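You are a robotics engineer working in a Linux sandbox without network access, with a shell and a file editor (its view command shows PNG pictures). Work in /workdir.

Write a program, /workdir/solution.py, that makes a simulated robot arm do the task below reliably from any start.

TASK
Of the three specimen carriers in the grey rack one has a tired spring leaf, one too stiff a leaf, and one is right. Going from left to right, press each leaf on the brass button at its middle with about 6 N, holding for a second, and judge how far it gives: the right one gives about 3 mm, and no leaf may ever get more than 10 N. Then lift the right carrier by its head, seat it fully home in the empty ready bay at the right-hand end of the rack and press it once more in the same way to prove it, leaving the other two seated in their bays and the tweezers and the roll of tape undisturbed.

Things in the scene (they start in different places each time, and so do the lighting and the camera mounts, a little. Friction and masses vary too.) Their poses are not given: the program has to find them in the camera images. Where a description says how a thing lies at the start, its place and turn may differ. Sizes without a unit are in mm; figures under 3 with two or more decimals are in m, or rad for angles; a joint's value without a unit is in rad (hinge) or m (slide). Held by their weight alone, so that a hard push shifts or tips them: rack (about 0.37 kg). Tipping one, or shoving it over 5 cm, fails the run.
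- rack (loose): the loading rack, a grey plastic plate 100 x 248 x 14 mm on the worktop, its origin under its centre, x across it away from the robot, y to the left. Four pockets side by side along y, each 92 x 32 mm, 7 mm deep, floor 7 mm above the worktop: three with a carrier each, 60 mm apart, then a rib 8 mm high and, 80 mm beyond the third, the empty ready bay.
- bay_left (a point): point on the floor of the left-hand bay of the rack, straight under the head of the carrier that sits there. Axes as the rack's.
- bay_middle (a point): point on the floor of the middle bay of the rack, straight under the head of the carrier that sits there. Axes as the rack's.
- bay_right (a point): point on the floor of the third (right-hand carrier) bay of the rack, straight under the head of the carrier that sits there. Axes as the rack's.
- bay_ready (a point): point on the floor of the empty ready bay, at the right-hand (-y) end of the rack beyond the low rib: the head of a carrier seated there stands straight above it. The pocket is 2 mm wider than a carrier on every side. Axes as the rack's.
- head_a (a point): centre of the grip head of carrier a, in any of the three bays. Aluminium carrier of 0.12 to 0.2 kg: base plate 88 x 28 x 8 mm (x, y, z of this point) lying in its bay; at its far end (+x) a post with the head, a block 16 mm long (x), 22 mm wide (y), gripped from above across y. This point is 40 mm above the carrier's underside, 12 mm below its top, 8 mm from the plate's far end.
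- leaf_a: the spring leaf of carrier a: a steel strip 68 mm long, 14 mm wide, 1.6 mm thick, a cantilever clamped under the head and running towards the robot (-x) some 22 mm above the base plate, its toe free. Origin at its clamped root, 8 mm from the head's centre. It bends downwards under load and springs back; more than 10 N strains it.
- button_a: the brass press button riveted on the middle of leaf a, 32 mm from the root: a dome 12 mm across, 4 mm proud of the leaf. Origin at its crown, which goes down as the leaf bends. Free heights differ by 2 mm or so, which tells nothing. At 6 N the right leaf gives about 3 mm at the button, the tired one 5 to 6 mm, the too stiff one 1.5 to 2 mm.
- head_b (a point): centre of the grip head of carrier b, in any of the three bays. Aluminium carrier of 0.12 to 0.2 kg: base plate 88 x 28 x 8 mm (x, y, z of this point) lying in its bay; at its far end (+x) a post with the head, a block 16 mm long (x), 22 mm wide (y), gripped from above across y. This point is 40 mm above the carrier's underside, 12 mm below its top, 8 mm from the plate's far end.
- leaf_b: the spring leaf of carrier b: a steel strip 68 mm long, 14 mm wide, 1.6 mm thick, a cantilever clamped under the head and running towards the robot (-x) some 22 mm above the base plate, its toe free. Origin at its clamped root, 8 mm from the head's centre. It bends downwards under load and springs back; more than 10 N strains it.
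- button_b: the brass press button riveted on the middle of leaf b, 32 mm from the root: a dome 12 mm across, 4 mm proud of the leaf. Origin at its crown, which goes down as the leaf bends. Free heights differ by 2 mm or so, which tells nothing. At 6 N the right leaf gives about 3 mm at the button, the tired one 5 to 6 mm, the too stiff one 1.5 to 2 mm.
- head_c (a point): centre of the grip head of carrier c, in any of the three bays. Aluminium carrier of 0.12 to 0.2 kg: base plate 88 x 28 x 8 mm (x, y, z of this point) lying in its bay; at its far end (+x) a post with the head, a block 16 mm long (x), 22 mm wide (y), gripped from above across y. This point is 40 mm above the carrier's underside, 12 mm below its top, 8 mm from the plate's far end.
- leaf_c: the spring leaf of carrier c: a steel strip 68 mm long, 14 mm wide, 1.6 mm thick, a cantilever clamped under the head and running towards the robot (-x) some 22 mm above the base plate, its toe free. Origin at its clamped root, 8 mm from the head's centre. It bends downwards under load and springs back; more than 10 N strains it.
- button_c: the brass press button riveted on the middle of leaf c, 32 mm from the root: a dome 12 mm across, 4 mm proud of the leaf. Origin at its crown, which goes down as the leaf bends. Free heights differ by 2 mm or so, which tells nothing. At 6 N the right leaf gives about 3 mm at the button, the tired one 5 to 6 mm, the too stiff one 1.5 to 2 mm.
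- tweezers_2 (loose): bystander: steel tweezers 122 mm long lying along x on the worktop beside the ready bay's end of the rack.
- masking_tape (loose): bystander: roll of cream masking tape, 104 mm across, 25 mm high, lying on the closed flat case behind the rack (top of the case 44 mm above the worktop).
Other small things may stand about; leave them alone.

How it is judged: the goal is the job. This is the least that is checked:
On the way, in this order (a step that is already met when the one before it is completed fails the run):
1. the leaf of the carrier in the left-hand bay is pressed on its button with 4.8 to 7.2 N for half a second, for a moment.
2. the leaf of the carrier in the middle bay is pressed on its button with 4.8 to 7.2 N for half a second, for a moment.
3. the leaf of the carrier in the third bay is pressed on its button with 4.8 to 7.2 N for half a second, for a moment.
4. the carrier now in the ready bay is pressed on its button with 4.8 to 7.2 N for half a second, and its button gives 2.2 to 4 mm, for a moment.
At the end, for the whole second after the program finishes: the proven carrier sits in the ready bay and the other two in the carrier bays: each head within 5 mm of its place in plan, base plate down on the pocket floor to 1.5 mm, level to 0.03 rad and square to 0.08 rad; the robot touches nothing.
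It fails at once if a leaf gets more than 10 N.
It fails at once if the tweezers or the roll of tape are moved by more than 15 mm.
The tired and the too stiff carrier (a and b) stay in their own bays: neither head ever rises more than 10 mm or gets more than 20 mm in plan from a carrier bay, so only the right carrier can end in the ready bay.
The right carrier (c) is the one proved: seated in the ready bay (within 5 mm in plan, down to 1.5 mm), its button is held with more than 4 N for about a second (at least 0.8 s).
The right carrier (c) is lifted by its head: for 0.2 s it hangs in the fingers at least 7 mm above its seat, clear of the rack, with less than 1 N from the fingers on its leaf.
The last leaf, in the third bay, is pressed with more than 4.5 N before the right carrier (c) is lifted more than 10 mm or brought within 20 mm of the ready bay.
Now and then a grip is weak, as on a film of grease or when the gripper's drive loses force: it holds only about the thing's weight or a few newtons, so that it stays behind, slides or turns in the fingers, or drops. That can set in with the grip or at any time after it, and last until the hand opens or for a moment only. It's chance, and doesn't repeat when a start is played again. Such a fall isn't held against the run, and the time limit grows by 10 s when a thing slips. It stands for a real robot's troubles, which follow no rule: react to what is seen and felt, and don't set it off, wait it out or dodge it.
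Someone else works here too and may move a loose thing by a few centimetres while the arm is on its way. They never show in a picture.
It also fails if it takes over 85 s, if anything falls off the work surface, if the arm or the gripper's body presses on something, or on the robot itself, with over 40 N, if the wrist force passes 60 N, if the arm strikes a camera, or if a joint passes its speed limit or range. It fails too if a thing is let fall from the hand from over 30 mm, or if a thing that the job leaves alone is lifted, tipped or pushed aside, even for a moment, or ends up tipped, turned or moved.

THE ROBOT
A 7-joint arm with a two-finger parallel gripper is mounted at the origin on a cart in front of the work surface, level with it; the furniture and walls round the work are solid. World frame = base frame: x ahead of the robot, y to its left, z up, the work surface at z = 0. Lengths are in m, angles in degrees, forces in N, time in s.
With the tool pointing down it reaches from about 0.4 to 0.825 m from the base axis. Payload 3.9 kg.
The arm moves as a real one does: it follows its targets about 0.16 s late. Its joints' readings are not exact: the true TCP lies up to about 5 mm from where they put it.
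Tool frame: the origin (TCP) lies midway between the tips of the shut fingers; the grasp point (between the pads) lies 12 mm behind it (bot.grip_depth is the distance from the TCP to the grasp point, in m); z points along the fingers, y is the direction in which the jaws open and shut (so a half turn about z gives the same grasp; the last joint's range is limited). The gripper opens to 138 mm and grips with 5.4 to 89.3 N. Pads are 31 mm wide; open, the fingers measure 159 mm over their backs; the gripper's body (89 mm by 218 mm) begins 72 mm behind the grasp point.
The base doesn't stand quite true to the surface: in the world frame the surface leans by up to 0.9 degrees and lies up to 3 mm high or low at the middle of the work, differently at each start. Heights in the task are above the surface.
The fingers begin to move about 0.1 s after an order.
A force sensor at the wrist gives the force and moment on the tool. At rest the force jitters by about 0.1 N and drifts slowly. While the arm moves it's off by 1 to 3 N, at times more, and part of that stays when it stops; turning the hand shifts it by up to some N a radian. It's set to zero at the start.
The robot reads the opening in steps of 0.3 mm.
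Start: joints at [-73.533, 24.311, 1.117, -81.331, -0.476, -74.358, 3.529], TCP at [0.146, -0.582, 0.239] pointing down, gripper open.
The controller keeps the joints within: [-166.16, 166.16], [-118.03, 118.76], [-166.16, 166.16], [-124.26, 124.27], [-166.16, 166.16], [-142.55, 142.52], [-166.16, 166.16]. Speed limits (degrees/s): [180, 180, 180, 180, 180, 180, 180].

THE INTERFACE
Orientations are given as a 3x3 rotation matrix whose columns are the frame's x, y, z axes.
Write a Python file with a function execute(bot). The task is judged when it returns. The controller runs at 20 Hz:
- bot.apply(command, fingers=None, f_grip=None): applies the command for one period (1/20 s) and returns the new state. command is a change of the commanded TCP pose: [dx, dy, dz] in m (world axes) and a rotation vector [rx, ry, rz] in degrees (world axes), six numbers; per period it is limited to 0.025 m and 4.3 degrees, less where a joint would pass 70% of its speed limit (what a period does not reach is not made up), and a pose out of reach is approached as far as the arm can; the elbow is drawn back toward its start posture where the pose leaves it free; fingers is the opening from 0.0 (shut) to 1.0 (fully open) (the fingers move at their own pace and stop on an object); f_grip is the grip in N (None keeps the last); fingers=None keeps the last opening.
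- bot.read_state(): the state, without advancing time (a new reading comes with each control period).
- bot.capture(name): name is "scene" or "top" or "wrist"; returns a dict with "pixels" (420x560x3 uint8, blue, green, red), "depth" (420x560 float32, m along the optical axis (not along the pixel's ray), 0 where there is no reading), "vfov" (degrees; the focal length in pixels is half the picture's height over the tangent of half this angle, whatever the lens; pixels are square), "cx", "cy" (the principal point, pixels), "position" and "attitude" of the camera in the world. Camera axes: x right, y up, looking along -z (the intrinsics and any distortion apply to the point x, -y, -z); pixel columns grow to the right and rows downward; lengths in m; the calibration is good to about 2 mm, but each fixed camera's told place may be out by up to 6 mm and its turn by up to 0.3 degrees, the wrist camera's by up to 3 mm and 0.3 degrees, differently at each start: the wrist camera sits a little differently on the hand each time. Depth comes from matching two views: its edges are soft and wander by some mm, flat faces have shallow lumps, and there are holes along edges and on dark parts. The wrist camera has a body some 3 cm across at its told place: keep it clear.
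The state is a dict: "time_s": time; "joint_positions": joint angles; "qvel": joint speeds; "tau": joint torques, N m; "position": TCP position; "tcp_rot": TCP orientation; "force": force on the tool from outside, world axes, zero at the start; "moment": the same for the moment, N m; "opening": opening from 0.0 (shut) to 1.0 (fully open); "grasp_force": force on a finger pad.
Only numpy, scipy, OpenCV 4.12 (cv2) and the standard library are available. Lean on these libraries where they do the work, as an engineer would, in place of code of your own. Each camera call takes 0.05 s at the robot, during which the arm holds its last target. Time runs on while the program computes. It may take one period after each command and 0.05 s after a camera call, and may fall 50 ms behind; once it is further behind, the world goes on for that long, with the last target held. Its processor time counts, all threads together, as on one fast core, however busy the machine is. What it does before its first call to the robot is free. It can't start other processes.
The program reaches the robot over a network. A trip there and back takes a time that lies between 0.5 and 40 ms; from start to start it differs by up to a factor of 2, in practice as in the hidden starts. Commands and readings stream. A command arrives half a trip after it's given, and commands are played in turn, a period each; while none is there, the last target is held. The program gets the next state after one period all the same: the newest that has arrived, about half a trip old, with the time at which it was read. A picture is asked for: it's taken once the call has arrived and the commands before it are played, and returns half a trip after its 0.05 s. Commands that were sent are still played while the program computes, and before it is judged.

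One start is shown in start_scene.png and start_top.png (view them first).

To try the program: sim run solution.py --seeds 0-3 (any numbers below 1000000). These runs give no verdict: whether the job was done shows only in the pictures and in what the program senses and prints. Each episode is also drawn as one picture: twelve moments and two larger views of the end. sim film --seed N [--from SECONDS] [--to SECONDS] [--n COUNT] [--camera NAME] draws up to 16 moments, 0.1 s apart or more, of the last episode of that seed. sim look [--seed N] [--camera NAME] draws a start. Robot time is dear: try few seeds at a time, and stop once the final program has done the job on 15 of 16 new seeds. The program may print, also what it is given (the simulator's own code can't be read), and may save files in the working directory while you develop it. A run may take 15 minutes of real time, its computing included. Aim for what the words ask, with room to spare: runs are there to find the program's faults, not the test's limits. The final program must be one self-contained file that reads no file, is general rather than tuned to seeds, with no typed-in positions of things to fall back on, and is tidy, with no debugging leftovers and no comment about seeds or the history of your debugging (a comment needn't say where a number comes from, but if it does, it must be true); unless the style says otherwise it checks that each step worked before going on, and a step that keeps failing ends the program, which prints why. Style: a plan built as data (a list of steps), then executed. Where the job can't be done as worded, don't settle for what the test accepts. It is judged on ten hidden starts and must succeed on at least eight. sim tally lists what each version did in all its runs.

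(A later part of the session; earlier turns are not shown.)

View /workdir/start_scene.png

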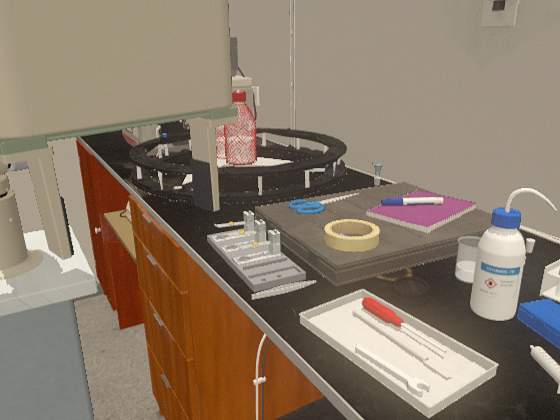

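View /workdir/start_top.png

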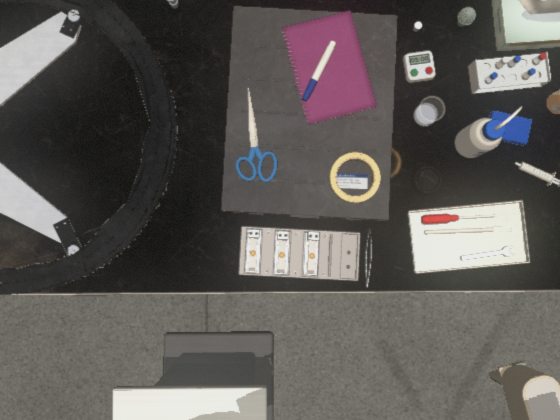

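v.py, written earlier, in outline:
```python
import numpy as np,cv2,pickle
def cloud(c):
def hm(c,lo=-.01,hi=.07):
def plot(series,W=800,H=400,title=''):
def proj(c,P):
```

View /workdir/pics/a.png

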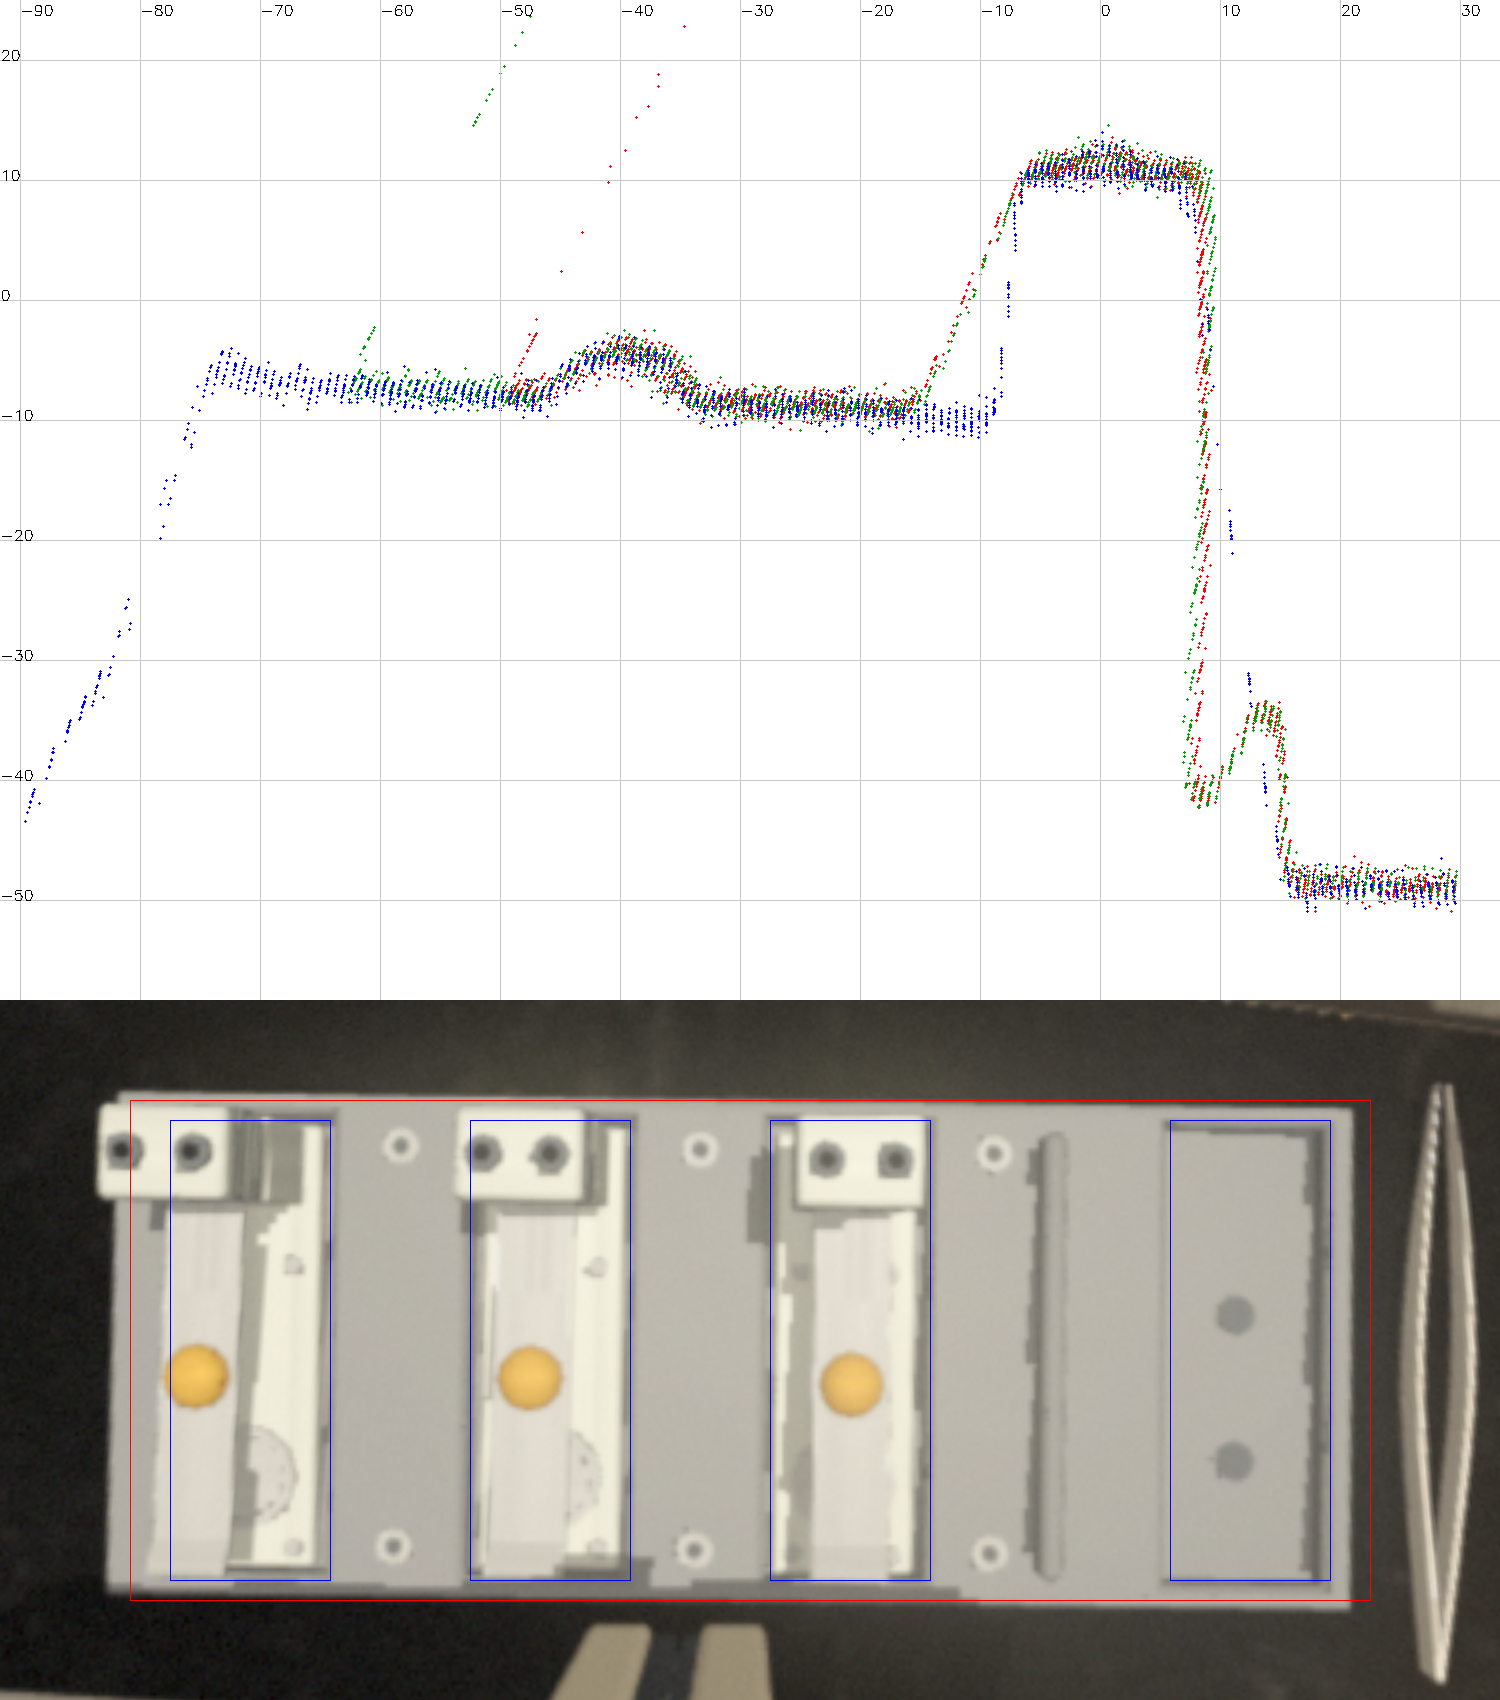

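```bash
cd /workdir; cat > solution.py <<'E'
"""Test three spring-leaf carriers, move the right one to the ready bay and prove it there.

The job is the list PLAN at the end of this file. Every step checks its own result and raises
StepFailed if it did not work; it is then tried again after a fresh look at the rack.
Lengths are in m, angles in rad and forces in N.
"""
from collections import namedtuple
from itertools import combinations

import cv2
import numpy as np
from scipy.optimize import least_squares
from scipy.spatial import cKDTree
from scipy.spatial.transform import Rotation
from scipy.special import expit

cv2.setNumThreads(1)

MM = 1e-3
PERIOD = 0.05
LAG_PERIODS = 4                 # the arm's lag plus the network's
UP = np.array([0.0, 0.0, 1.0])
DOWNWARD = np.diag([1.0, -1.0, -1.0])   # tool axes in the axes of the thing it works on

# The rack, in a frame at the middle of its top face.
RACK_HALF = np.array([50, 124]) * MM
RACK_HEIGHT = 14 * MM
POCKET_HALF = np.array([46, 16]) * MM
POCKET_DEPTH = 7 * MM
BAY_Y = np.array([97, 37, -23, -103]) * MM
BAY_NAMES = ("left", "middle", "third", "ready")
READY = 3
SEAT_X, SEAT_Z = 36 * MM, 33 * MM       # the head of a seated carrier

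# A carrier, in a frame at the centre of its head.
HEAD_WIDTH = 22 * MM
HEAD_TOP = 12 * MM
SCREW_PITCH = 11.6 * MM
SCREW_TOP = 13 * MM
BUTTON = np.array([-40, 0, -4.5]) * MM
TOE = np.array([-80, 0, -40]) * MM      # lower edge of the base plate's near end
SIDE_OUTLINES = (                       # (x, z) in mm of what the wrist camera sees of it
    [(-76, -6.5), (-46, -7.5), (-42, -4), (-38, -4), (-34, -8), (-8, -9), (-8, 12), (8, 12),
     (8, -40)],)

# The hand.
FULL_OPENING = 138 * MM
PAD_HALF_WIDTH = 15.5 * MM
GRASP_OPENING = 38 * MM
GRASP_POINT = np.array([-2, 0, -2]) * MM    # on the carrier
FIRM_GRIP, LIGHT_GRIP = 70.0, 5.4
MIN_REACH = 0.41                # nearer the base than this, the hand has to lean
WRIST_LENGTH = 0.3

# The test.
PRESS_FORCE = 6.0
PRESS_ABORT = 8.0
PRESS_BAND = 0.6
HOLD_TIME = 1.2
STIFFEST = 4.0 / MM
RIGHT_GIVE = (2.3 * MM, 4.0 * MM)


class StepFailed(Exception):
    """A step did not do what it should."""


def require(condition, why):
    if not condition:
        raise StepFailed(why)


# ---------------------------------------------------------------- geometry

def turn(axis, angle):
    return Rotation.from_euler(axis, angle).as_matrix()


class Pose(namedtuple("Pose", "pos rot")):
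    """A frame: its origin and its axes in the parent frame."""

    def point(self, local):
        return np.asarray(local) @ self.rot.T + self.pos

    def local(self, points):
        return (points - self.pos) @ self.rot

    def then(self, other):
        return Pose(self.point(other.pos), self.rot @ other.rot)

    def inverse(self):
        return Pose(-self.pos @ self.rot, self.rot.T)

    def shifted(self, x=0.0, y=0.0, z=0.0):
        return Pose(self.point([x, y, z]), self.rot)

    def raised(self, height):
        return Pose(self.pos + height * UP, self.rot)


def seat_of(rack, bay):
    """The pose of a carrier that sits in the middle of a bay."""
    return rack.shifted(SEAT_X, BAY_Y[bay], SEAT_Z)


def hand_at(frame, point):
    """The tool pointing down the frame's z axis, with the TCP at a point of the frame."""
    return Pose(frame.point(point), frame.rot @ DOWNWARD)


def within_reach(tool):
    """Lean the hand outwards about its TCP where the elbow could not fold far enough."""
    shortfall = MIN_REACH - np.hypot(*tool.pos[:2]) - 0.4 * (tool.pos[2] - 0.035)
    return Pose(tool.pos, turn("y", np.clip(shortfall / WRIST_LENGTH, 0, 0.2)) @ tool.rot)


# ---------------------------------------------------------------- vision

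Carrier = namedtuple("Carrier", "pose button")


class View:
    """A colour and depth picture, with the camera's pose in the world."""

    def __init__(self, shot, camera):
        self.pixels, self.depth, self.camera = shot["pixels"], shot["depth"], camera
        self.focal = self.depth.shape[0] / 2 / np.tan(np.radians(shot["vfov"]) / 2)
        self.centre = shot["cx"], shot["cy"]

    def lift(self, cols, rows, depth):
        """World points of pixels at given depths."""
        x = (cols - self.centre[0]) / self.focal * depth
        y = (self.centre[1] - rows) / self.focal * depth
        return self.camera.point(np.stack([x, y, -depth], axis=-1))

    def project(self, points):
        x, y, z = np.moveaxis(self.camera.local(points), -1, 0)
        return self.centre[0] - self.focal * x / z, self.centre[1] + self.focal * y / z

    def cloud(self, stride):
        rows, cols = np.nonzero(self.depth[::stride, ::stride])
        rows, cols = rows * stride, cols * stride
        return self.lift(cols, rows, self.depth[rows, cols])

    def spots(self, mask, smallest, largest):
        """World centres of the round patches of a mask whose diameters lie in a range."""
        _, labels, stats, centres = cv2.connectedComponentsWithStats(mask.astype(np.uint8))
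        found = []
        for k in np.flatnonzero((stats[:, 4] >= 8) & (stats[:, 4] < 2000)):
            left, top, width, height, area = stats[k]
            box = np.s_[top:top + height, left:left + width]
            depths = self.depth[box][(labels[box] == k) & (self.depth[box] > 0)]
            if len(depths) < 4 or area < 0.4 * max(width, height) ** 2:
                continue
            depth = np.median(depths)
            if smallest < 2 * np.sqrt(area / np.pi) * depth / self.focal < largest:
                found.append(self.lift(*centres[k], depth))
        return np.reshape(found, (-1, 3))

    def buttons(self):
        """The brass buttons: small spots that are yellower than their surroundings."""
        yellow = cv2.cvtColor(self.pixels, cv2.COLOR_BGR2LAB)[..., 2]
        yellow = cv2.morphologyEx(yellow, cv2.MORPH_TOPHAT, np.ones((41, 41), np.uint8))
        return self.spots(yellow > 20, 8 * MM, 17 * MM)

    def screw_pairs(self):
        """The pairs of dark screws on top of the carriers' heads."""
        grey = cv2.blur(cv2.cvtColor(self.pixels, cv2.COLOR_BGR2GRAY), (3, 3))
        around = cv2.morphologyEx(grey, cv2.MORPH_CLOSE, np.ones((17, 17), np.uint8))
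        screws = self.spots((grey < 0.6 * around) & (around > 80), 2 * MM, 8 * MM)
        return [(a, b) for a, b in combinations(screws, 2)
                if abs(np.linalg.norm(a - b) - SCREW_PITCH) < 1.5 * MM]

    def carriers(self):
        """Every carrier that shows both its screws and its button."""
        model = np.array([[0, SCREW_PITCH / 2, SCREW_TOP], [0, -SCREW_PITCH / 2, SCREW_TOP], BUTTON])
        spokes = model - [0, 0, SCREW_TOP]
        buttons, found = self.buttons(), []
        for a, b in self.screw_pairs():
            for button in buttons:
                if np.cross(a - b, button - b)[2] < 0:
                    a, b = b, a
                top = (a + b) / 2
                rot, misfit = Rotation.align_vectors(np.array([a, b, button]) - top, spokes)
                if misfit < 3.5 * MM:
                    found.append(Carrier(Pose(top, rot.as_matrix()).shifted(z=-SCREW_TOP), button))
        return found


def rack_from_afar(view):
    """A rough pose of the rack from its row of three buttons."""
    pitch = BAY_Y[0] - BAY_Y[1]
    buttons = sorted((b for b in view.buttons() if 0.01 < b[2] < 0.08), key=lambda b: -b[1])
    for left, middle, third in combinations(buttons, 3):
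        row = (left - third)[:2]
        if (abs(np.linalg.norm(row) - 2 * pitch) < 10 * MM
                and np.linalg.norm(((left + third) / 2 - middle)[:2]) < 8 * MM):
            centre = np.append(middle[:2], RACK_HEIGHT + SEAT_Z + BUTTON[2])
            frame = Pose(centre, turn("z", np.arctan2(-row[0], row[1])))
            return frame.shifted(*(-BUTTON - [SEAT_X, BAY_Y[1], SEAT_Z]))
    raise StepFailed("the top camera shows no row of three buttons")


def rack_relief(points, blur):
    """Height of the rack, with its ready bay empty, or of the worktop at points of its frame."""
    def inside(centre_y, half):
        return expit((half - np.abs(points[:, :2] - [0, centre_y])) / blur).prod(axis=1)
    return (RACK_HEIGHT * (inside(0, RACK_HALF) - 1)
            - POCKET_DEPTH * inside(BAY_Y[READY], POCKET_HALF))


def rack_points(cloud, rack):
    """The points that lie on the rack or on the worktop round it."""
    local = rack.local(cloud)
    near = np.all(np.abs(local[:, :2]) < RACK_HALF + 12 * MM, axis=1)
    return cloud[near & (np.abs(local[:, 2] + RACK_HEIGHT / 2) < RACK_HEIGHT / 2 + 4 * MM)]


def rack_match(cloud, rack):
    """The share of the points round the rack that agree with its pose."""
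    local = rack.local(rack_points(cloud, rack))
    if len(local) < 300:
        return 0.0
    return np.mean(np.abs(local[:, 2] - rack_relief(local, 0.5 * MM)) < 2.5 * MM)


def fit_rack(cloud, rack, with_tilt):
    """Refine the rack's pose on a point cloud, coarsely and then finely."""
    def moved(change):      # mm and mrad
        tilt = change[4:] if with_tilt else (0, 0)
        rot = Rotation.from_rotvec(np.array([*tilt, change[3]]) * MM).as_matrix()
        return rack.then(Pose(change[:3] * MM, rot))

    def misfit(change):
        local = moved(change).local(points)
        return np.append((local[:, 2] - rack_relief(local, blur)) / MM, 0.1 * change)

    for blur, thinning in ((2 * MM, 4), (0.5 * MM, 1)):
        points = rack_points(cloud, rack)[::thinning]
        fit = least_squares(misfit, np.zeros(6 if with_tilt else 4), loss="soft_l1",
                            x_scale="jac", max_nfev=12, ftol=1e-4)
        rack = moved(fit.x)
    return rack


def find_rack(cloud, carriers, rough):
    """The rack's pose from a full view: any two carriers in bays suggest one; the best is refined."""
    guesses = []
    heads = sorted((c.pose.pos for c in carriers), key=lambda p: -p[1])
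    for a, b in combinations(heads, 2):
        row = a - b
        frame = Pose(a, turn("z", np.arctan2(-row[0], row[1])))
        for i, j in combinations(range(len(BAY_Y)), 2):
            if abs(np.linalg.norm(row) - BAY_Y[i] + BAY_Y[j]) < 6 * MM:
                guesses.append(frame.shifted(-SEAT_X, -BAY_Y[i], -SEAT_Z))
    rack = fit_rack(cloud, max(guesses or [rough], key=lambda g: rack_match(cloud, g)), True)
    return rack


def camera_offset(view, tool):
    """Where the shut fingers show in the tool frame, less where they really are."""
    local = tool.local(view.cloud(2))
    x, y, z = local.T
    on_fingers = (np.abs(y) < 12 * MM) & (np.abs(z + 27 * MM) < 15 * MM) & (np.abs(x) < 25 * MM)
    require(on_fingers.sum() > 30, "the wrist camera does not show the shut fingers")
    face = np.median(x[on_fingers])
    ys, zs = np.meshgrid(np.arange(-140, 141) * 0.1 * MM, np.arange(-30, -10) * MM)
    cols, rows = view.project(tool.point(np.stack([np.full_like(ys, face), ys, zs], axis=-1)))
    grey = cv2.cvtColor(view.pixels, cv2.COLOR_BGR2GRAY)
    strip = cv2.remap(grey, cols.astype(np.float32), rows.astype(np.float32), cv2.INTER_LINEAR)
    dark_seam = np.where(np.abs(np.arange(-55, 56)) < 25, -1.0, 1.0)
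    score = np.correlate(strip.mean(axis=0), dark_seam - dark_seam.mean(), "valid")
    seam = ys[0, len(dark_seam) // 2 + np.argmax(score)]
    return np.array([face - PAD_HALF_WIDTH, seam, 0.0])


class Hold(namedtuple("Hold", "x z droop")):
    """How a carrier sits in the fingers: its head's place, and how far its toe has sunk (rad).

    x and z are taken from the TCP, forwards and upwards.
    """

    def in_tool(self):
        return Pose(DOWNWARD @ [self.x, 0, self.z], DOWNWARD @ turn("y", -self.droop))

    def differs(self, other):
        return (np.hypot(self.x - other.x, self.z - other.z) > 2 * MM
                or abs(self.droop - other.droop) > np.radians(4))


OUTLINE = cKDTree(np.vstack([np.linspace(a, b, int(np.hypot(*np.subtract(a, b)) * 5))
                             for line in SIDE_OUTLINES for a, b in zip(line, line[1:])]))


def fit_hold(side, guess):
    """Fit the carrier's side outline to (x, z) points; returns the Hold and the number that fit."""
    def misfit(pose):       # mm and degrees
        cos, sin = np.cos(np.radians(pose[2])), np.sin(np.radians(pose[2]))
        return OUTLINE.query((side / MM - pose[:2]) @ [[cos, -sin], [sin, cos]])[0]

    start = [guess.x / MM, guess.z / MM, np.degrees(guess.droop)]
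    fit = least_squares(misfit, start, loss="cauchy", diff_step=1e-2, max_nfev=15, ftol=1e-3)
    return Hold(fit.x[0] * MM, fit.x[1] * MM, np.radians(fit.x[2])), np.sum(fit.fun < 1.2)
E
cat > t1.py <<'E'
from v import *
from solution import *
import time
np.set_printoptions(precision=2,suppress=True)
V=lambda c:View(c,Pose(c['position'],c['attitude']))
eul=lambda R:Rotation.from_matrix(R).as_euler('xyz',degrees=True)
for i in range(3):
    r=rack_from_afar(V(pickle.load(open(f'data/p0_{i}.pkl','rb'))['top']));print(r.pos*1e3,eul(r.rot))
L,I=pickle.load(open('data/p1_0.pkl','rb'))
rough=rack_from_afar(V(I[0]));print(rough.pos*1e3)
for k in (1,2,3,4,5,6,7,16,17,19):
    t=time.time();v=V(I[k]);cs=v.carriers();cl=v.cloud(3);t1=time.time()
    r=find_rack(cl,cs,rough) if k<5 else fit_rack(cl,r0,False);t2=time.time()
    if k==4:r0=r
    print(k,r.pos*1e3,eul(r.rot),round(rack_match(cl,r),2),round(t1-t,3),round(t2-t1,3),len(v.screw_pairs()))
    for c in cs: print('    ',r.local(c.pose.pos)*1e3,r.local(c.button)*1e3,eul(r.rot.T@c.pose.rot))
    if 3<=k<=7: print('   off',camera_offset(v,Pose(I[k]['s']['position'],I[k]['s']['tcp_rot']))*1e3)
E
python3 t1.py
```

```text
[427.38 -80.44  14.  ] [0.   0.   3.21]
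[ 434.22 -199.47   14.  ] [ 0.    0.   -3.34]
[ 433.1  -185.65   14.  ] [ 0.    0.   -3.38]
[427.38 -80.44  14.  ]
1 [426.5  -86.62  13.12] [0.24 1.29 2.34] 0.88 0.017 0.047 3
     [35.35 97.69 34.17] [-4.25 96.96 29.35] [ 0.47 -0.68  1.08]
     [35.56 36.81 33.72] [-3.58 36.4  30.04] [-0.03  0.62  0.55]
     [ 35.88 -22.3   34.09] [ -4.18 -22.01  28.02] [-1.79 -2.08 -0.57]
2 [426.79 -87.22  13.18] [0.15 1.3  2.4 ] 0.9 0.006 0.058 3
     [35.38 97.65 33.85] [-4.25 96.93 29.15] [ 0.95 -0.49  1.11]
     [35.79 36.26 34.27] [-3.63 36.42 29.92] [-1.96 -0.15 -0.38]
     [ 35.79 -21.71  34.31] [ -4.15 -21.78  28.36] [ 0.2  -2.    0.11]
3 [426.7  -87.54  13.26] [0.14 1.34 2.46] 0.89 0.006 0.051 3
     [35.5  97.38 33.84] [-3.96 97.03 29.25] [-1.12 -0.46  0.37]
     [35.9  37.15 34.33] [-3.52 36.61 29.93] [ 1.43 -0.22  0.89]
     [ 35.77 -22.06  34.23] [ -4.01 -21.61  28.41] [-1.65 -1.93 -0.8 ]
   off [-2.76 -1.8   0.  ]
4 [426.94 -87.89  13.29] [0.14 1.25 2.47] 0.88 0.006 0.055 3
     [35.26 97.61 33.65] [-4.32 97.1  29.15] [-0.22 -0.25  0.68]
     [35.67 36.63 34.31] [-3.81 36.7  30.07] [-1.43  0.04 -0.26]
     [ 35.75 -22.07  34.15] [ -4.39 -21.45  28.32] [-2.45 -1.72 -1.14]
   off [-2.8 -1.8  0. ]
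5 [426.64 -87.2   13.43] [0.14 1.25 2.32] 0.9 0.007 0.041 3
     [35.   96.86 33.81] [-4.74 96.56 29.18] [-0.12 -0.33  0.4 ]
     [35.31 36.04 34.01] [-4.02 36.16 30.25] [ 0.61  0.63 -0.09]
     [ 35.35 -22.03  34.08] [ -4.55 -21.96  28.55] [ 0.3  -1.45 -0.05]
   off [-2.96 -1.9   0.  ]
6 [426.35 -86.93  13.49] [0.14 1.25 2.41] 0.89 0.007 0.043 3
     [35.52 96.62 33.9 ] [-1.99 96.71 29.69] [-0.42 -1.17 -0.15]
     [35.66 35.6  33.9 ] [-3.36 36.11 30.07] [-0.49  0.34 -0.76]
     [ 35.85 -22.89  34.38] [ -4.03 -22.04  28.49] [-0.15 -1.95 -1.17]
   off [-2.87 -1.9   0.  ]
7 [426.4  -86.63  13.51] [0.14 1.25 2.46] 0.89 0.007 0.041 3
     [35.76 35.19 34.13] [-3.29 35.82 30.17] [-0.32  0.18 -0.9 ]
     [ 35.92 -23.23  34.46] [ -4.05 -22.43  28.29] [ 0.1  -2.27 -1.07]
   off [-2.86 -1.9   0.  ]
16 [427.03 -87.48  13.55] [0.15 1.25 2.5 ] 0.87 0.008 0.028 3
     [34.32 98.08 33.83] [-4.89 97.01 28.86] [-0.68 -1.12  1.4 ]
     [ 34.13 -20.88  34.45] [ -5.35 -20.82  28.26] [ 0.62 -2.61 -0.05]
17 [427.13 -87.47  13.49] [0.14 1.25 2.36] 0.87 0.006 0.028 2
     [ 34.34 -21.21  34.25] [ -5.22 -20.85  28.29] [-1.27 -2.25 -0.64]
19 [427.68 -87.2   13.56] [0.14 1.25 2.38] 0.9 0.005 0.025 1
```

```bash
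cd /workdir; python3 - <<'E'
s=open('solution.py').read()
s=s.replace("SCREW_TOP = 13 * MM","SCREW_TOP = 14 * MM").replace("[-40, 0, -4.5]) * MM","[-40, 0, -4]) * MM")
a=s.index("SIDE_OUTLINES = (");b=s.index("# The hand.")
s=s[:a]+'''SIDE_OUTLINE = [                        # (x, z) in mm of what the wrist camera sees of it
    (-76, -5.5), (-46, -7), (-42, -3.5), (-38, -3.5), (-34, -7.5), (-8, -8.5), (-8, 12), (8, 12),
    (8, -40)]

'''+s[b:]
s=s.replace('''    rack = fit_rack(cloud, max(guesses or [rough], key=lambda g: rack_match(cloud, g)), True)
    return rack
''','''    return fit_rack(cloud, max(guesses or [rough], key=lambda g: rack_match(cloud, g)), True)
''')
s=s.replace('''GRASP_POINT = np.array([-2, 0, -2]) * MM    # on the carrier
''','''GRASP_TCP = np.array([-2, 0, -14]) * MM     # the TCP's place on the carrier when gripping it
''')
s=s.replace('''RIGHT_GIVE = (2.3 * MM, 4.0 * MM)
''','''RIGHT_GIVE = (2.3 * MM, 4.0 * MM)

# Moving about.
CLEAR_HEIGHT = 57 * MM          # TCP above the rack's top face: passes over the heads
LOOKOUTS = np.array([[-28, -5, 120], [-45, -5, 190], [-28, -5, 120]]) * MM     # rack frame
HIGH_CARRY = 88 * MM            # lift at which even a dangling carrier clears the others
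LOW_CARRY = 24 * MM             # lift that clears the rib
''')
s=s[:s.index("class Hold(")]
s+='''class Hold(namedtuple("Hold", "x z droop")):
    """How a carrier sits in the fingers.

    x and z place its head from the TCP, forwards and upwards; droop is the angle by which it has
    swung toe-down about the line between the pads.
    """

    def differs(self, other):
        return (np.hypot(self.x - other.x, self.z - other.z) > 2 * MM
                or abs(self.droop - other.droop) > np.radians(4))

    def hand_for(self, place, droop):
        """The level hand that stands the carrier on its toe at a place, drooping by an angle."""
        toe = TOE + [POCKET_DEPTH * np.sin(droop), 0, 0]    # leaves room at the pocket's end wall
        return hand_at(place, toe - turn("y", -droop) @ TOE - [self.x, 0, self.z])


OUTLINE = cKDTree(np.vstack([np.linspace(a, b, int(5 * np.hypot(*np.subtract(a, b))))
                             for a, b in zip(SIDE_OUTLINE, SIDE_OUTLINE[1:])]))


def fit_hold(side, guess):
    """Fit the carrier's outline to (x, z) points seen between the fingers."""
    def misfit(pose, points):       # mm and degrees
        cos, sin = np.cos(np.radians(pose[2])), np.sin(np.radians(pose[2]))
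        gaps, _ = OUTLINE.query((points - pose[:2]) @ [[cos, -sin], [sin, cos]],
                                distance_upper_bound=4.0)
        return np.minimum(gaps, 4.0)

    def refine(start):
        return least_squares(lambda change: misfit(start + change, side), np.zeros(3),
                             loss="cauchy", max_nfev=12, ftol=1e-3).x + start

    side = side / MM
    pose = refine(np.array([guess.x / MM, guess.z / MM, np.degrees(guess.droop)]))
    if np.mean(misfit(pose, side) < 1.5) < 0.65:
        grid = np.mgrid[-6:11:4, -8:19:3, 0:71:7].reshape(3, -1).T.astype(float)
        few = side[::max(1, len(side) // 60)]
        other = refine(min(grid, key=lambda start: misfit(start, few).sum()))
        pose = min(pose, other, key=lambda fit: misfit(fit, side).sum())
    return Hold(pose[0] * MM, pose[1] * MM, np.radians(pose[2]))


# ---------------------------------------------------------------- the arm

class Arm:
    """The robot, with its commanded pose and its wrist camera's correction."""

    def __init__(self, bot):
        self.bot = bot
        self.state = bot.read_state()
        self.target = self.tool
        self.mount = None
        self.camera_error = np.zeros(3)

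    @property
    def tool(self):
        return Pose(self.state["position"], self.state["tcp_rot"])

    @property
    def lift_force(self):
        return self.state["force"][2]

    @property
    def opening(self):
        return self.state["opening"] * FULL_OPENING

    def command(self, target, **hand):
        spin = Rotation.from_matrix(target.rot @ self.target.rot.T).as_rotvec(degrees=True)
        self.state = self.bot.apply(np.append(target.pos - self.target.pos, spin), **hand)
        self.target = target

    def fingers(self, opening, grip):
        self.command(self.target, fingers=opening / FULL_OPENING, f_grip=grip)

    def wait(self, seconds):
        """Hold still; returns the mean upward force on the tool meanwhile."""
        forces = []
        for _ in range(round(seconds / PERIOD)):
            self.command(self.target)
            forces.append(self.lift_force)
        return np.mean(forces)

    def path(self, goal, speed):
        """The poses, a period apart, of a smooth straight move with a mean speed."""
        start, goal = self.target, within_reach(goal)
        spin = Rotation.from_matrix(goal.rot @ start.rot.T).as_rotvec()
        distance = np.linalg.norm(goal.pos - start.pos)
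        seconds = max(distance / speed, 2.5 * np.sqrt(distance), np.linalg.norm(spin) / 0.55)
        for t in np.linspace(0, 1, int(seconds / PERIOD) + 3)[1:]:
            share = t * t * (3 - 2 * t)
            yield Pose(start.pos + share * (goal.pos - start.pos),
                       Rotation.from_rotvec(share * spin).as_matrix() @ start.rot)

    def move(self, goal, speed=0.2, push_limit=15.0):
        """Move through free space; backs off and fails if the hand runs into something."""
        start, force = self.target, self.state["force"]
        for pose in self.path(goal, speed):
            self.command(pose)
            if np.linalg.norm(self.state["force"] - force) > push_limit:
                for way_back in self.path(start, speed):
                    self.command(way_back)
                raise StepFailed("the hand ran into something")

    def settle(self, tolerance=0.6 * MM, seconds=1.0):
        self.wait(LAG_PERIODS * PERIOD)
        for _ in range(round(seconds / PERIOD)):
            if np.linalg.norm(self.tool.pos - self.target.pos) < tolerance:
                break
            self.command(self.target)

    def wake(self):
        """Shut the fingers, let the arm come to rest and take its pose as the commanded one."""
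        self.fingers(0.0, FIRM_GRIP)
        self.wait(1.3)
        self.target = self.tool

    def fixed_view(self, name):
        shot = self.bot.capture(name)
        return View(shot, Pose(shot["position"], shot["attitude"]))

    def wrist_view(self):
        view = self.fixed_view("wrist")
        if self.mount is not None:
            tool = view.camera.then(self.mount.inverse())
            view.camera = Pose(view.camera.pos - tool.rot @ self.camera_error, view.camera.rot)
        return view

    def tool_in(self, view):
        """The tool's pose at the moment of a wrist picture."""
        return view.camera.then(self.mount.inverse()).shifted(*self.camera_error)

    def calibrate(self):
        """With the arm at rest and the fingers shut, find how the camera really sits."""
        view = self.fixed_view("wrist")
        error = camera_offset(view, self.tool)
        require(np.all(np.abs(error) < 6 * MM), "the fingers do not show where they should")
        self.mount, self.camera_error = self.tool.inverse().then(view.camera), error


# ---------------------------------------------------------------- the job

class Job:
    """What is known of the scene, and the actions that the plan's steps are made of."""

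    def __init__(self, bot):
        self.arm = Arm(bot)
        self.rack = None
        self.carriers = []
        self.gives = {}             # by bay
        self.button_heights = {}    # above the rack's top face, by the carrier's first bay
        self.right_bay = None
        self.hold = None

    # -- looking

    def rise(self):
        """Go straight up until the fingers clear the heads."""
        missing = CLEAR_HEIGHT - self.rack.local(self.arm.target.pos)[2]
        if missing > MM:
            self.arm.move(self.arm.target.raised(missing))

    def survey(self):
        """Look at the whole rack and locate it and its three carriers."""
        self.rise()
        for lookout in LOOKOUTS:
            self.arm.move(hand_at(self.rack, lookout))
            self.arm.settle(MM)
            view = self.arm.wrist_view()
            self.carriers, cloud = view.carriers(), view.cloud(3)
            rack = find_rack(cloud, self.carriers, self.rack)
            if rack_match(cloud, rack) > 0.75:
                self.rack = rack
                if len(self.carriers) == 3:
                    return
        raise StepFailed(f"cannot see the rack with three upright carriers "
                         f"({len(self.carriers)} seen)")

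    def carrier_in(self, bay):
        """The carrier that sits flat in a bay, or None."""
        for carrier in self.carriers:
            head = seat_of(self.rack, bay).inverse().then(carrier.pose)
            roll, pitch, yaw = Rotation.from_matrix(head.rot).as_euler("xyz")
            height = self.rack.local(carrier.button)[2]
            free_height = self.button_heights.get(self.right_bay if bay == READY else bay, height)
            if (np.all(np.abs(head.pos) < np.array([3.5, 3.5, 1.5]) * MM)
                    and abs(height - free_height) < 1.5 * MM
                    and abs(yaw) < 0.07 and max(abs(roll), abs(pitch)) < 0.12):
                return carrier
        return None

    def lying(self, carrier):
        """A carrier's pose, levelled to the rack unless it is clearly tilted."""
        pose = carrier.pose
        roll, pitch, yaw = Rotation.from_matrix(self.rack.rot.T @ pose.rot).as_euler("xyz")
        if max(abs(roll), abs(pitch)) < 0.07:
            return Pose(pose.pos, self.rack.rot @ turn("z", yaw))
        return pose

    def confirm(self, pose):
        """From close above, check that a carrier is still there; returns its small shift."""
        self.arm.settle()
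        top = pose.point([0, 0, SCREW_TOP])
        shifts = [(a + b) / 2 - top for a, b in self.arm.wrist_view().screw_pairs()]
        shift = min(shifts, key=np.linalg.norm, default=None)
        require(shift is not None and np.linalg.norm(shift) < 4 * MM,
                "the carrier is no longer where it was seen")
        return shift

    # -- pressing

    def press(self, bay):
        """Press the button of the carrier in a bay; returns its give at the test force."""
        arm, carrier = self.arm, self.carrier_in(bay)
        require(carrier is not None, f"no carrier is seated in the {BAY_NAMES[bay]} bay")
        arm.fingers(0.0, FIRM_GRIP)
        self.rise()
        # A little towards the toe, so that the fingers' edge stays off the bending leaf.
        spot = Pose(carrier.button, self.rack.rot).shifted(x=-2 * MM)
        arm.move(hand_at(spot, [0, 0, CLEAR_HEIGHT - self.rack.local(spot.pos)[2]]))
        spot = Pose(spot.pos + self.confirm(carrier.pose), spot.rot)
        require(arm.opening < 2 * MM, "the fingers are not shut")
        arm.move(hand_at(spot, [0, 0, 8 * MM]), speed=0.04, push_limit=5.0)
        arm.settle()
        try:
            return self.load_leaf(spot.pos[2])
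        finally:
            self.rise()

    def load_leaf(self, crown):
        """Creep down onto a button, bring the force to the test force and hold it there."""
        arm, creep = self.arm, 0.22 * MM
        idle = [arm.wait(0.2)]
        while (force := arm.lift_force - np.median(idle[-12:])) < 1.0:
            require(arm.target.pos[2] > crown - 9 * MM, "the fingers did not meet the button")
            idle.append(arm.lift_force)
            arm.command(arm.target.raised(-creep))
        zero = np.median(idle[-16:-4] or idle)
        heights, forces, steps = [], [], [creep] * LAG_PERIODS
        stiffness, held = STIFFEST, 0.0
        while held < HOLD_TIME:
            force = arm.lift_force - zero
            require(force < PRESS_ABORT, "the force on the leaf rose too fast")
            require(len(forces) < 6 / PERIOD and arm.target.pos[2] > crown - 15 * MM,
                    "the force on the leaf did not settle at the test force")
            heights.append(arm.tool.pos[2])
            forces.append(force)
            if np.ptp(forces) > 1.5 and np.ptp(heights) > 0.3 * MM:
                stiffness = np.clip(-np.polyfit(heights, forces, 1)[0], 0.8 / MM, 2 * STIFFEST)
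            held = held + PERIOD if abs(force - PRESS_FORCE) < PRESS_BAND else 0.0
            to_go = (PRESS_FORCE - force) / stiffness - sum(steps[-LAG_PERIODS:])
            steps.append(np.clip(0.25 * to_go, -creep, creep))
            arm.command(arm.target.raised(-steps[-1]))
        give = PRESS_FORCE / stiffness
        require(abs(heights[-1] + give - crown) < 7 * MM, "what was pressed is not the button")
        print(f"  held {np.mean(forces[-20:]):.1f} N (peak {max(forces):.1f} N), "
              f"give {give / MM:.1f} mm")
        return give

    # -- carrying

    def look_in_hand(self):
        """Update how the carrier sits in the fingers; returns the picture's points."""
        view = self.arm.wrist_view()
        cloud = view.cloud(2)
        x, y, z = (self.arm.tool_in(view).local(cloud) @ DOWNWARD).T
        between = ((np.abs(y) < 5 * MM) & (np.hypot(x, z - 12 * MM) < 50 * MM) & (z < 32 * MM)
                   & (x < np.maximum(16 * MM, 22 * MM - z))
                   & (self.rack.local(cloud)[:, 2] > 4 * MM))
        require(self.holding() and between.sum() > 40, "the carrier has left the fingers")
        self.hold = fit_hold(np.column_stack([x[between], z[between]]), self.hold)
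        return cloud

    def holding(self):
        return self.arm.opening > HEAD_WIDTH - 5 * MM

    def grip_is_firm(self):
        return self.holding() and self.arm.state["grasp_force"] > FIRM_GRIP / 2

    def grasp(self, pose):
        """Take a carrier by its head."""
        arm = self.arm
        arm.fingers(GRASP_OPENING, FIRM_GRIP)
        self.rise()
        arm.move(hand_at(pose, [GRASP_TCP[0], 0, HEAD_TOP + 14 * MM]))
        pose = Pose(pose.pos + self.confirm(pose), pose.rot)
        arm.move(hand_at(pose, GRASP_TCP), speed=0.05, push_limit=8.0)
        arm.settle()
        arm.fingers(0.0, FIRM_GRIP)
        arm.wait(0.7)
        require(abs(arm.opening - HEAD_WIDTH) < 3 * MM, "the fingers did not close on the head")
        self.hold = Hold(-GRASP_TCP[0], -GRASP_TCP[2], 0.0)
        self.look_in_hand()
        return pose

    def carry_watching(self, goal, speed):
        """Move the carrier, looking at it on the way; stops and returns False if it slips."""
        before, was_firm = self.hold, self.grip_is_firm()
        for count, pose in enumerate(self.arm.path(goal, speed), 1):
            self.arm.command(pose)
            if count % 4 == 0:
                self.look_in_hand()
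            if self.hold.differs(before) or (was_firm and not self.grip_is_firm()):
                return False
        return True

    def set_down(self, place):
        """Lower the carrier onto a place, which is a bay's number or a pose.

        One that has swung in the fingers is stood on its toe first and then laid flat.
        Returns whether it went all the way down.
        """
        arm, hover = self.arm, POCKET_DEPTH + 4 * MM

        def look():
            cloud = self.look_in_hand()
            if isinstance(place, Pose):
                return place
            self.track_rack(cloud[::2])
            return seat_of(self.rack, place)

        seat = look()
        for _ in range(4):
            goal = self.hold.hand_for(seat, self.droop())
            above = seat.local(arm.target.pos)[2] - seat.local(goal.pos)[2]
            arrived = self.carry_watching(goal.raised(np.clip(above, 0, hover)), 0.12)
            arm.settle()
            seat = look()
            offset = seat.local(self.hold.hand_for(seat, self.droop()).pos) - seat.local(arm.target.pos)
            if arrived and np.hypot(*offset[:2]) < 0.8 * MM and offset[2] > -hover - 2 * MM:
                break
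        droop = self.droop()
        if droop:
            if not self.touch_down(self.hold.hand_for(seat, droop), 0.0):
                return False
            arm.fingers(0.0, LIGHT_GRIP)
            for _ in range(8):
                droop = max(0.0, min(droop, self.hold.droop) - np.radians(12))
                arm.move(self.hold.hand_for(seat, droop).raised(0.0 if droop else 2 * MM), 0.06)
                arm.wait(LAG_PERIODS * PERIOD)
                self.look_in_hand()
                if not droop:
                    break
        return self.touch_down(self.hold.hand_for(seat, 0.0), 3 * MM)

    def droop(self):
        """The carrier's droop, or zero if it is too small to tell."""
        return self.hold.droop if self.hold.droop > np.radians(4) else 0.0

    def track_rack(self, cloud):
        rack = fit_rack(cloud, self.rack, False)
        require(rack_match(cloud, rack) > 0.7, "the rack is no longer where it was seen")
        self.rack = rack

    def touch_down(self, goal, beyond):
        """Lower the hand to a pose or a little beyond, until it bears; tells if it got there."""
        arm = self.arm
        arm.move(goal.raised(arm.target.pos[2] - goal.pos[2]))
        zero = arm.wait(0.2)
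        while arm.lift_force - zero < 3.5 and arm.target.pos[2] > goal.pos[2] - beyond:
            near = arm.target.pos[2] - goal.pos[2] < 1.5 * MM
            arm.command(arm.target.raised(-0.2 * MM if near else -0.45 * MM))
        arm.wait(LAG_PERIODS * PERIOD)
        return arm.tool.pos[2] - goal.pos[2] < 3.5 * MM

    def release(self):
        self.arm.fingers(GRASP_OPENING, FIRM_GRIP)
        self.arm.wait(0.5)
        self.hold = None
        self.rise()


# ---------------------------------------------------------------- the steps

def approach(job):
    job.arm.wake()
    job.rack = rack_from_afar(job.arm.fixed_view("top"))
    job.arm.move(hand_at(job.rack, LOOKOUTS[0]), speed=0.22)
    job.arm.settle(MM)
    job.arm.calibrate()


def locate(job):
    job.survey()
    carriers = [job.carrier_in(bay) for bay in range(READY)]
    require(all(carriers), "the three carriers are not all seated in their bays")
    job.button_heights = {bay: job.rack.local(c.button)[2] for bay, c in enumerate(carriers)}


def test_leaf(job, bay):
    job.gives[bay] = job.press(bay)


def is_right(give):
    return RIGHT_GIVE[0] < give < RIGHT_GIVE[1]


def choose(job):
    stiff, right, tired = sorted(job.gives, key=job.gives.get)
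    require(is_right(job.gives[right]), "no leaf between the stiff and the tired one gives 3 mm")
    job.right_bay = right
    print(f"  {BAY_NAMES[right]} is right, {BAY_NAMES[tired]} tired, {BAY_NAMES[stiff]} too stiff")


def transfer(job):
    if job.carrier_in(READY):
        return
    others = [seat_of(job.rack, bay).pos for bay in range(READY) if bay != job.right_bay]
    carrier = max(job.carriers, key=lambda c: np.linalg.norm(others - c.pose.pos, axis=1).min())
    require(carrier.pose.rot[2, 2] > np.cos(np.radians(35)), "the right carrier has fallen over")
    origin = job.grasp(job.lying(carrier))
    passes_others = any(job.rack.local(p)[1] < job.rack.local(origin.pos)[1] for p in others)
    lift = HIGH_CARRY if passes_others else LOW_CARRY
    over_bay = job.hold.hand_for(seat_of(job.rack, READY), 0.0).raised(lift)
    top = job.arm.target.raised(max(over_bay.pos[2] - job.arm.target.pos[2], 15 * MM))
    if not (job.grip_is_firm() and job.carry_watching(top, 0.1)):
        job.set_down(origin)
        raise StepFailed("the grip was weak, so the carrier was put back")
    job.arm.move(over_bay, speed=0.16)
    for _ in range(3):
        if job.set_down(READY):
            break
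        print("  the carrier caught on the pocket's rim")
        job.arm.move(job.arm.target.raised(6 * MM))
    job.release()
    job.survey()
    require(job.carrier_in(READY), "the carrier is not fully home in the ready bay")


def prove(job):
    require(is_right(job.press(READY)), "the leaf in the ready bay does not give about 3 mm")


def inspect(job):
    job.survey()
    for bay, name in enumerate(BAY_NAMES):
        require(bay == job.right_bay or job.carrier_in(bay), f"the {name} bay's carrier is not seated")


Step = namedtuple("Step", "title action arguments tries")

PLAN = [
    Step("find the rack and go over it", approach, (), 3),
    Step("locate the carriers", locate, (), 3),
    Step("test the left leaf", test_leaf, (0,), 3),
    Step("test the middle leaf", test_leaf, (1,), 3),
    Step("test the third leaf", test_leaf, (2,), 3),
    Step("choose the right carrier", choose, (), 1),
    Step("move it to the ready bay", transfer, (), 4),
    Step("prove it", prove, (), 3),
    Step("check that all are seated", inspect, (), 2),
]


def carry_out(job, step):
    """Try a step, with a fresh look before each new try; tells whether it worked."""
    for attempt in range(step.tries):
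        try:
            if attempt and job.arm.mount is not None:
                job.survey()
            step.action(job, *step.arguments)
            return True
        except StepFailed as why:
            print(f"  failed at {job.arm.state['time_s']:.1f} s: {why}")
            if job.hold is not None or job.holding():
                job.release()
    return False


def execute(bot):
    job = Job(bot)
    for step in PLAN:
        print(f"{job.arm.state['time_s']:.1f} s: {step.title}")
        if not carry_out(job, step):
            print(f"Stopped: could not {step.title}.")
            return
    print("Done: the right carrier is seated in the ready bay and proved.")
'''
open('solution.py','w').write(s)
E
cat > mk.py <<'E'
import sys
s=open('solution.py').read()
s+='''
import pickle,os,traceback
_exec=execute
class Rec:
    def __init__(s,b): s.b=b;s.L=[];s.I=[];s.H=[];s.grip_depth=b.grip_depth;s.job=None;s.f=None;s.g=None
    def read_state(s): return s.b.read_state()
    def apply(s,c,**k):
        k=FAULT(s,k)
        r=s.b.apply(c,**k);s.L.append(dict(r,cp=s.job.arm.target.pos+c[:3],**k));return r
    def capture(s,n):
        r=s.b.capture(n);s.I.append(dict(r,s=s.b.read_state(),hold=s.job.hold and tuple(s.job.hold)));return r
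def FAULT(s,k): return k
_J=Job
def execute(bot):
    global Job
    r=Rec(bot)
    class J(_J):
        def __init__(s,b): r.job=s;super().__init__(b)
        def look_in_hand(s):
            c=super().look_in_hand();h=s.hold;print('     %.2f hold %.1f %.1f %.1f  z %.1f grip %.0f'%(s.arm.state['time_s'],h.x/MM,h.z/MM,np.degrees(h.droop),s.arm.tool.pos[2]/MM,s.arm.state['grasp_force']));return c
        def survey(s):
            try: super().survey()
            finally: print('     rack',(s.rack.pos/MM).round(1),Rotation.from_matrix(s.rack.rot).as_euler('xyz',degrees=True).round(2),[(s.rack.local(c.pose.pos)/MM).round(1).tolist() for c in s.carriers])
        def track_rack(s,c):
            p=s.rack;super().track_rack(c);print('     track',(p.local(s.rack.pos)/MM).round(1),round(rack_match(c,s.rack),2))
        def confirm(s,p):
            x=super().confirm(p);print('     confirm',(x/MM).round(1));return x
    Job=J
    try: _exec(r)
    except Exception: print(traceback.format_exc())
    n='data/r_%d.pkl'%len([f for f in os.listdir('data') if f[:2]=='r_']);print(n,r.job.arm.camera_error/MM)
    pickle.dump((r.L,r.I,r.job.arm.camera_error,tuple(r.job.rack)),open(n,'wb'))
'''
if len(sys.argv)>1: s+=open(sys.argv[1]).read()
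open('dev.py','w').write(s)
E
python3 mk.py; sim run dev.py --seeds 0-1
```

```text
seed 0: ran (38.43 s, 0.27 s of it while the program computed)
  peaks (forces smoothed over 0.04 s; joint_speed as a share of its limit): {'wrist_N': 2.86, 'joint_speed': 0.15}
  printed:
    0.0 s: find the rack and go over it
    5.0 s: locate the carriers
         rack [ 428.2 -202.2   15.1] [ 0.87  0.4  -3.78] [[37.9, 98.3, 33.1], [36.8, 38.2, 32.9], [37.1, -23.0, 32.9]]
    6.4 s: test the left leaf
         confirm [-0.7 -0.4 -0.6]
      failed at 15.2 s: the fingers did not meet the button
         rack [ 428.8 -202.8   15.2] [ 0.76  0.55 -4.13] [[36.5, -23.4, 33.2], [36.6, 98.3, 33.4], [35.7, 38.6, 33.2]]
         confirm [-1.  -0.1 -0.5]
      failed at 26.2 s: the fingers did not meet the button
         rack [ 428.7 -202.4   15.3] [ 0.8   0.53 -3.92] [[36.6, -23.2, 33.2], [37.0, 98.3, 33.2], [36.1, 38.3, 32.9]]
         confirm [-0.8 -0.1 -0.5]
      failed at 37.1 s: the fingers did not meet the button
    Stopped: could not test the left leaf.
    data/r_0.pkl [-3.16575984  1.          0.        ]
seed 1: ran (38.57 s, 0.26 s of it while the program computed)
  peaks (forces smoothed over 0.04 s; joint_speed as a share of its limit): {'wrist_N': 3.07, 'joint_speed': 0.17}
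  printed:
    0.0 s: find the rack and go over it
    5.3 s: locate the carriers
         rack [429.9 -89.   13.3] [0.17 1.27 2.47] [[35.2, 96.7, 32.9], [35.3, 37.2, 32.9], [35.4, -22.0, 33.1]]
    6.7 s: test the left leaf
         confirm [-0.5 -0.2  0.1]
      failed at 15.5 s: the fingers did not meet the button
         rack [430.  -89.2  13.4] [0.1  1.31 2.55] [[35.2, 97.0, 32.8], [35.5, 36.5, 32.9], [35.4, -21.8, 33.0]]
         confirm [-0.5 -0.   0.4]
      failed at 26.4 s: the fingers did not meet the button
         rack [430.3 -89.5  13.4] [0.12 1.3  2.6 ] [[35.2, 97.2, 32.9], [35.2, 37.1, 33.1], [35.1, -21.6, 32.9]]
         confirm [-0.5 -0.1  0.3]
      failed at 37.3 s: the fingers did not meet the button
    Stopped: could not test the left leaf.
    data/r_1.pkl [-2.78897838 -1.8         0.        ]
seed 0 drawn, picture: /workdir/pics/film_6_0.png
seed 1 drawn, picture: /workdir/pics/film_6_1.png
2 run
```

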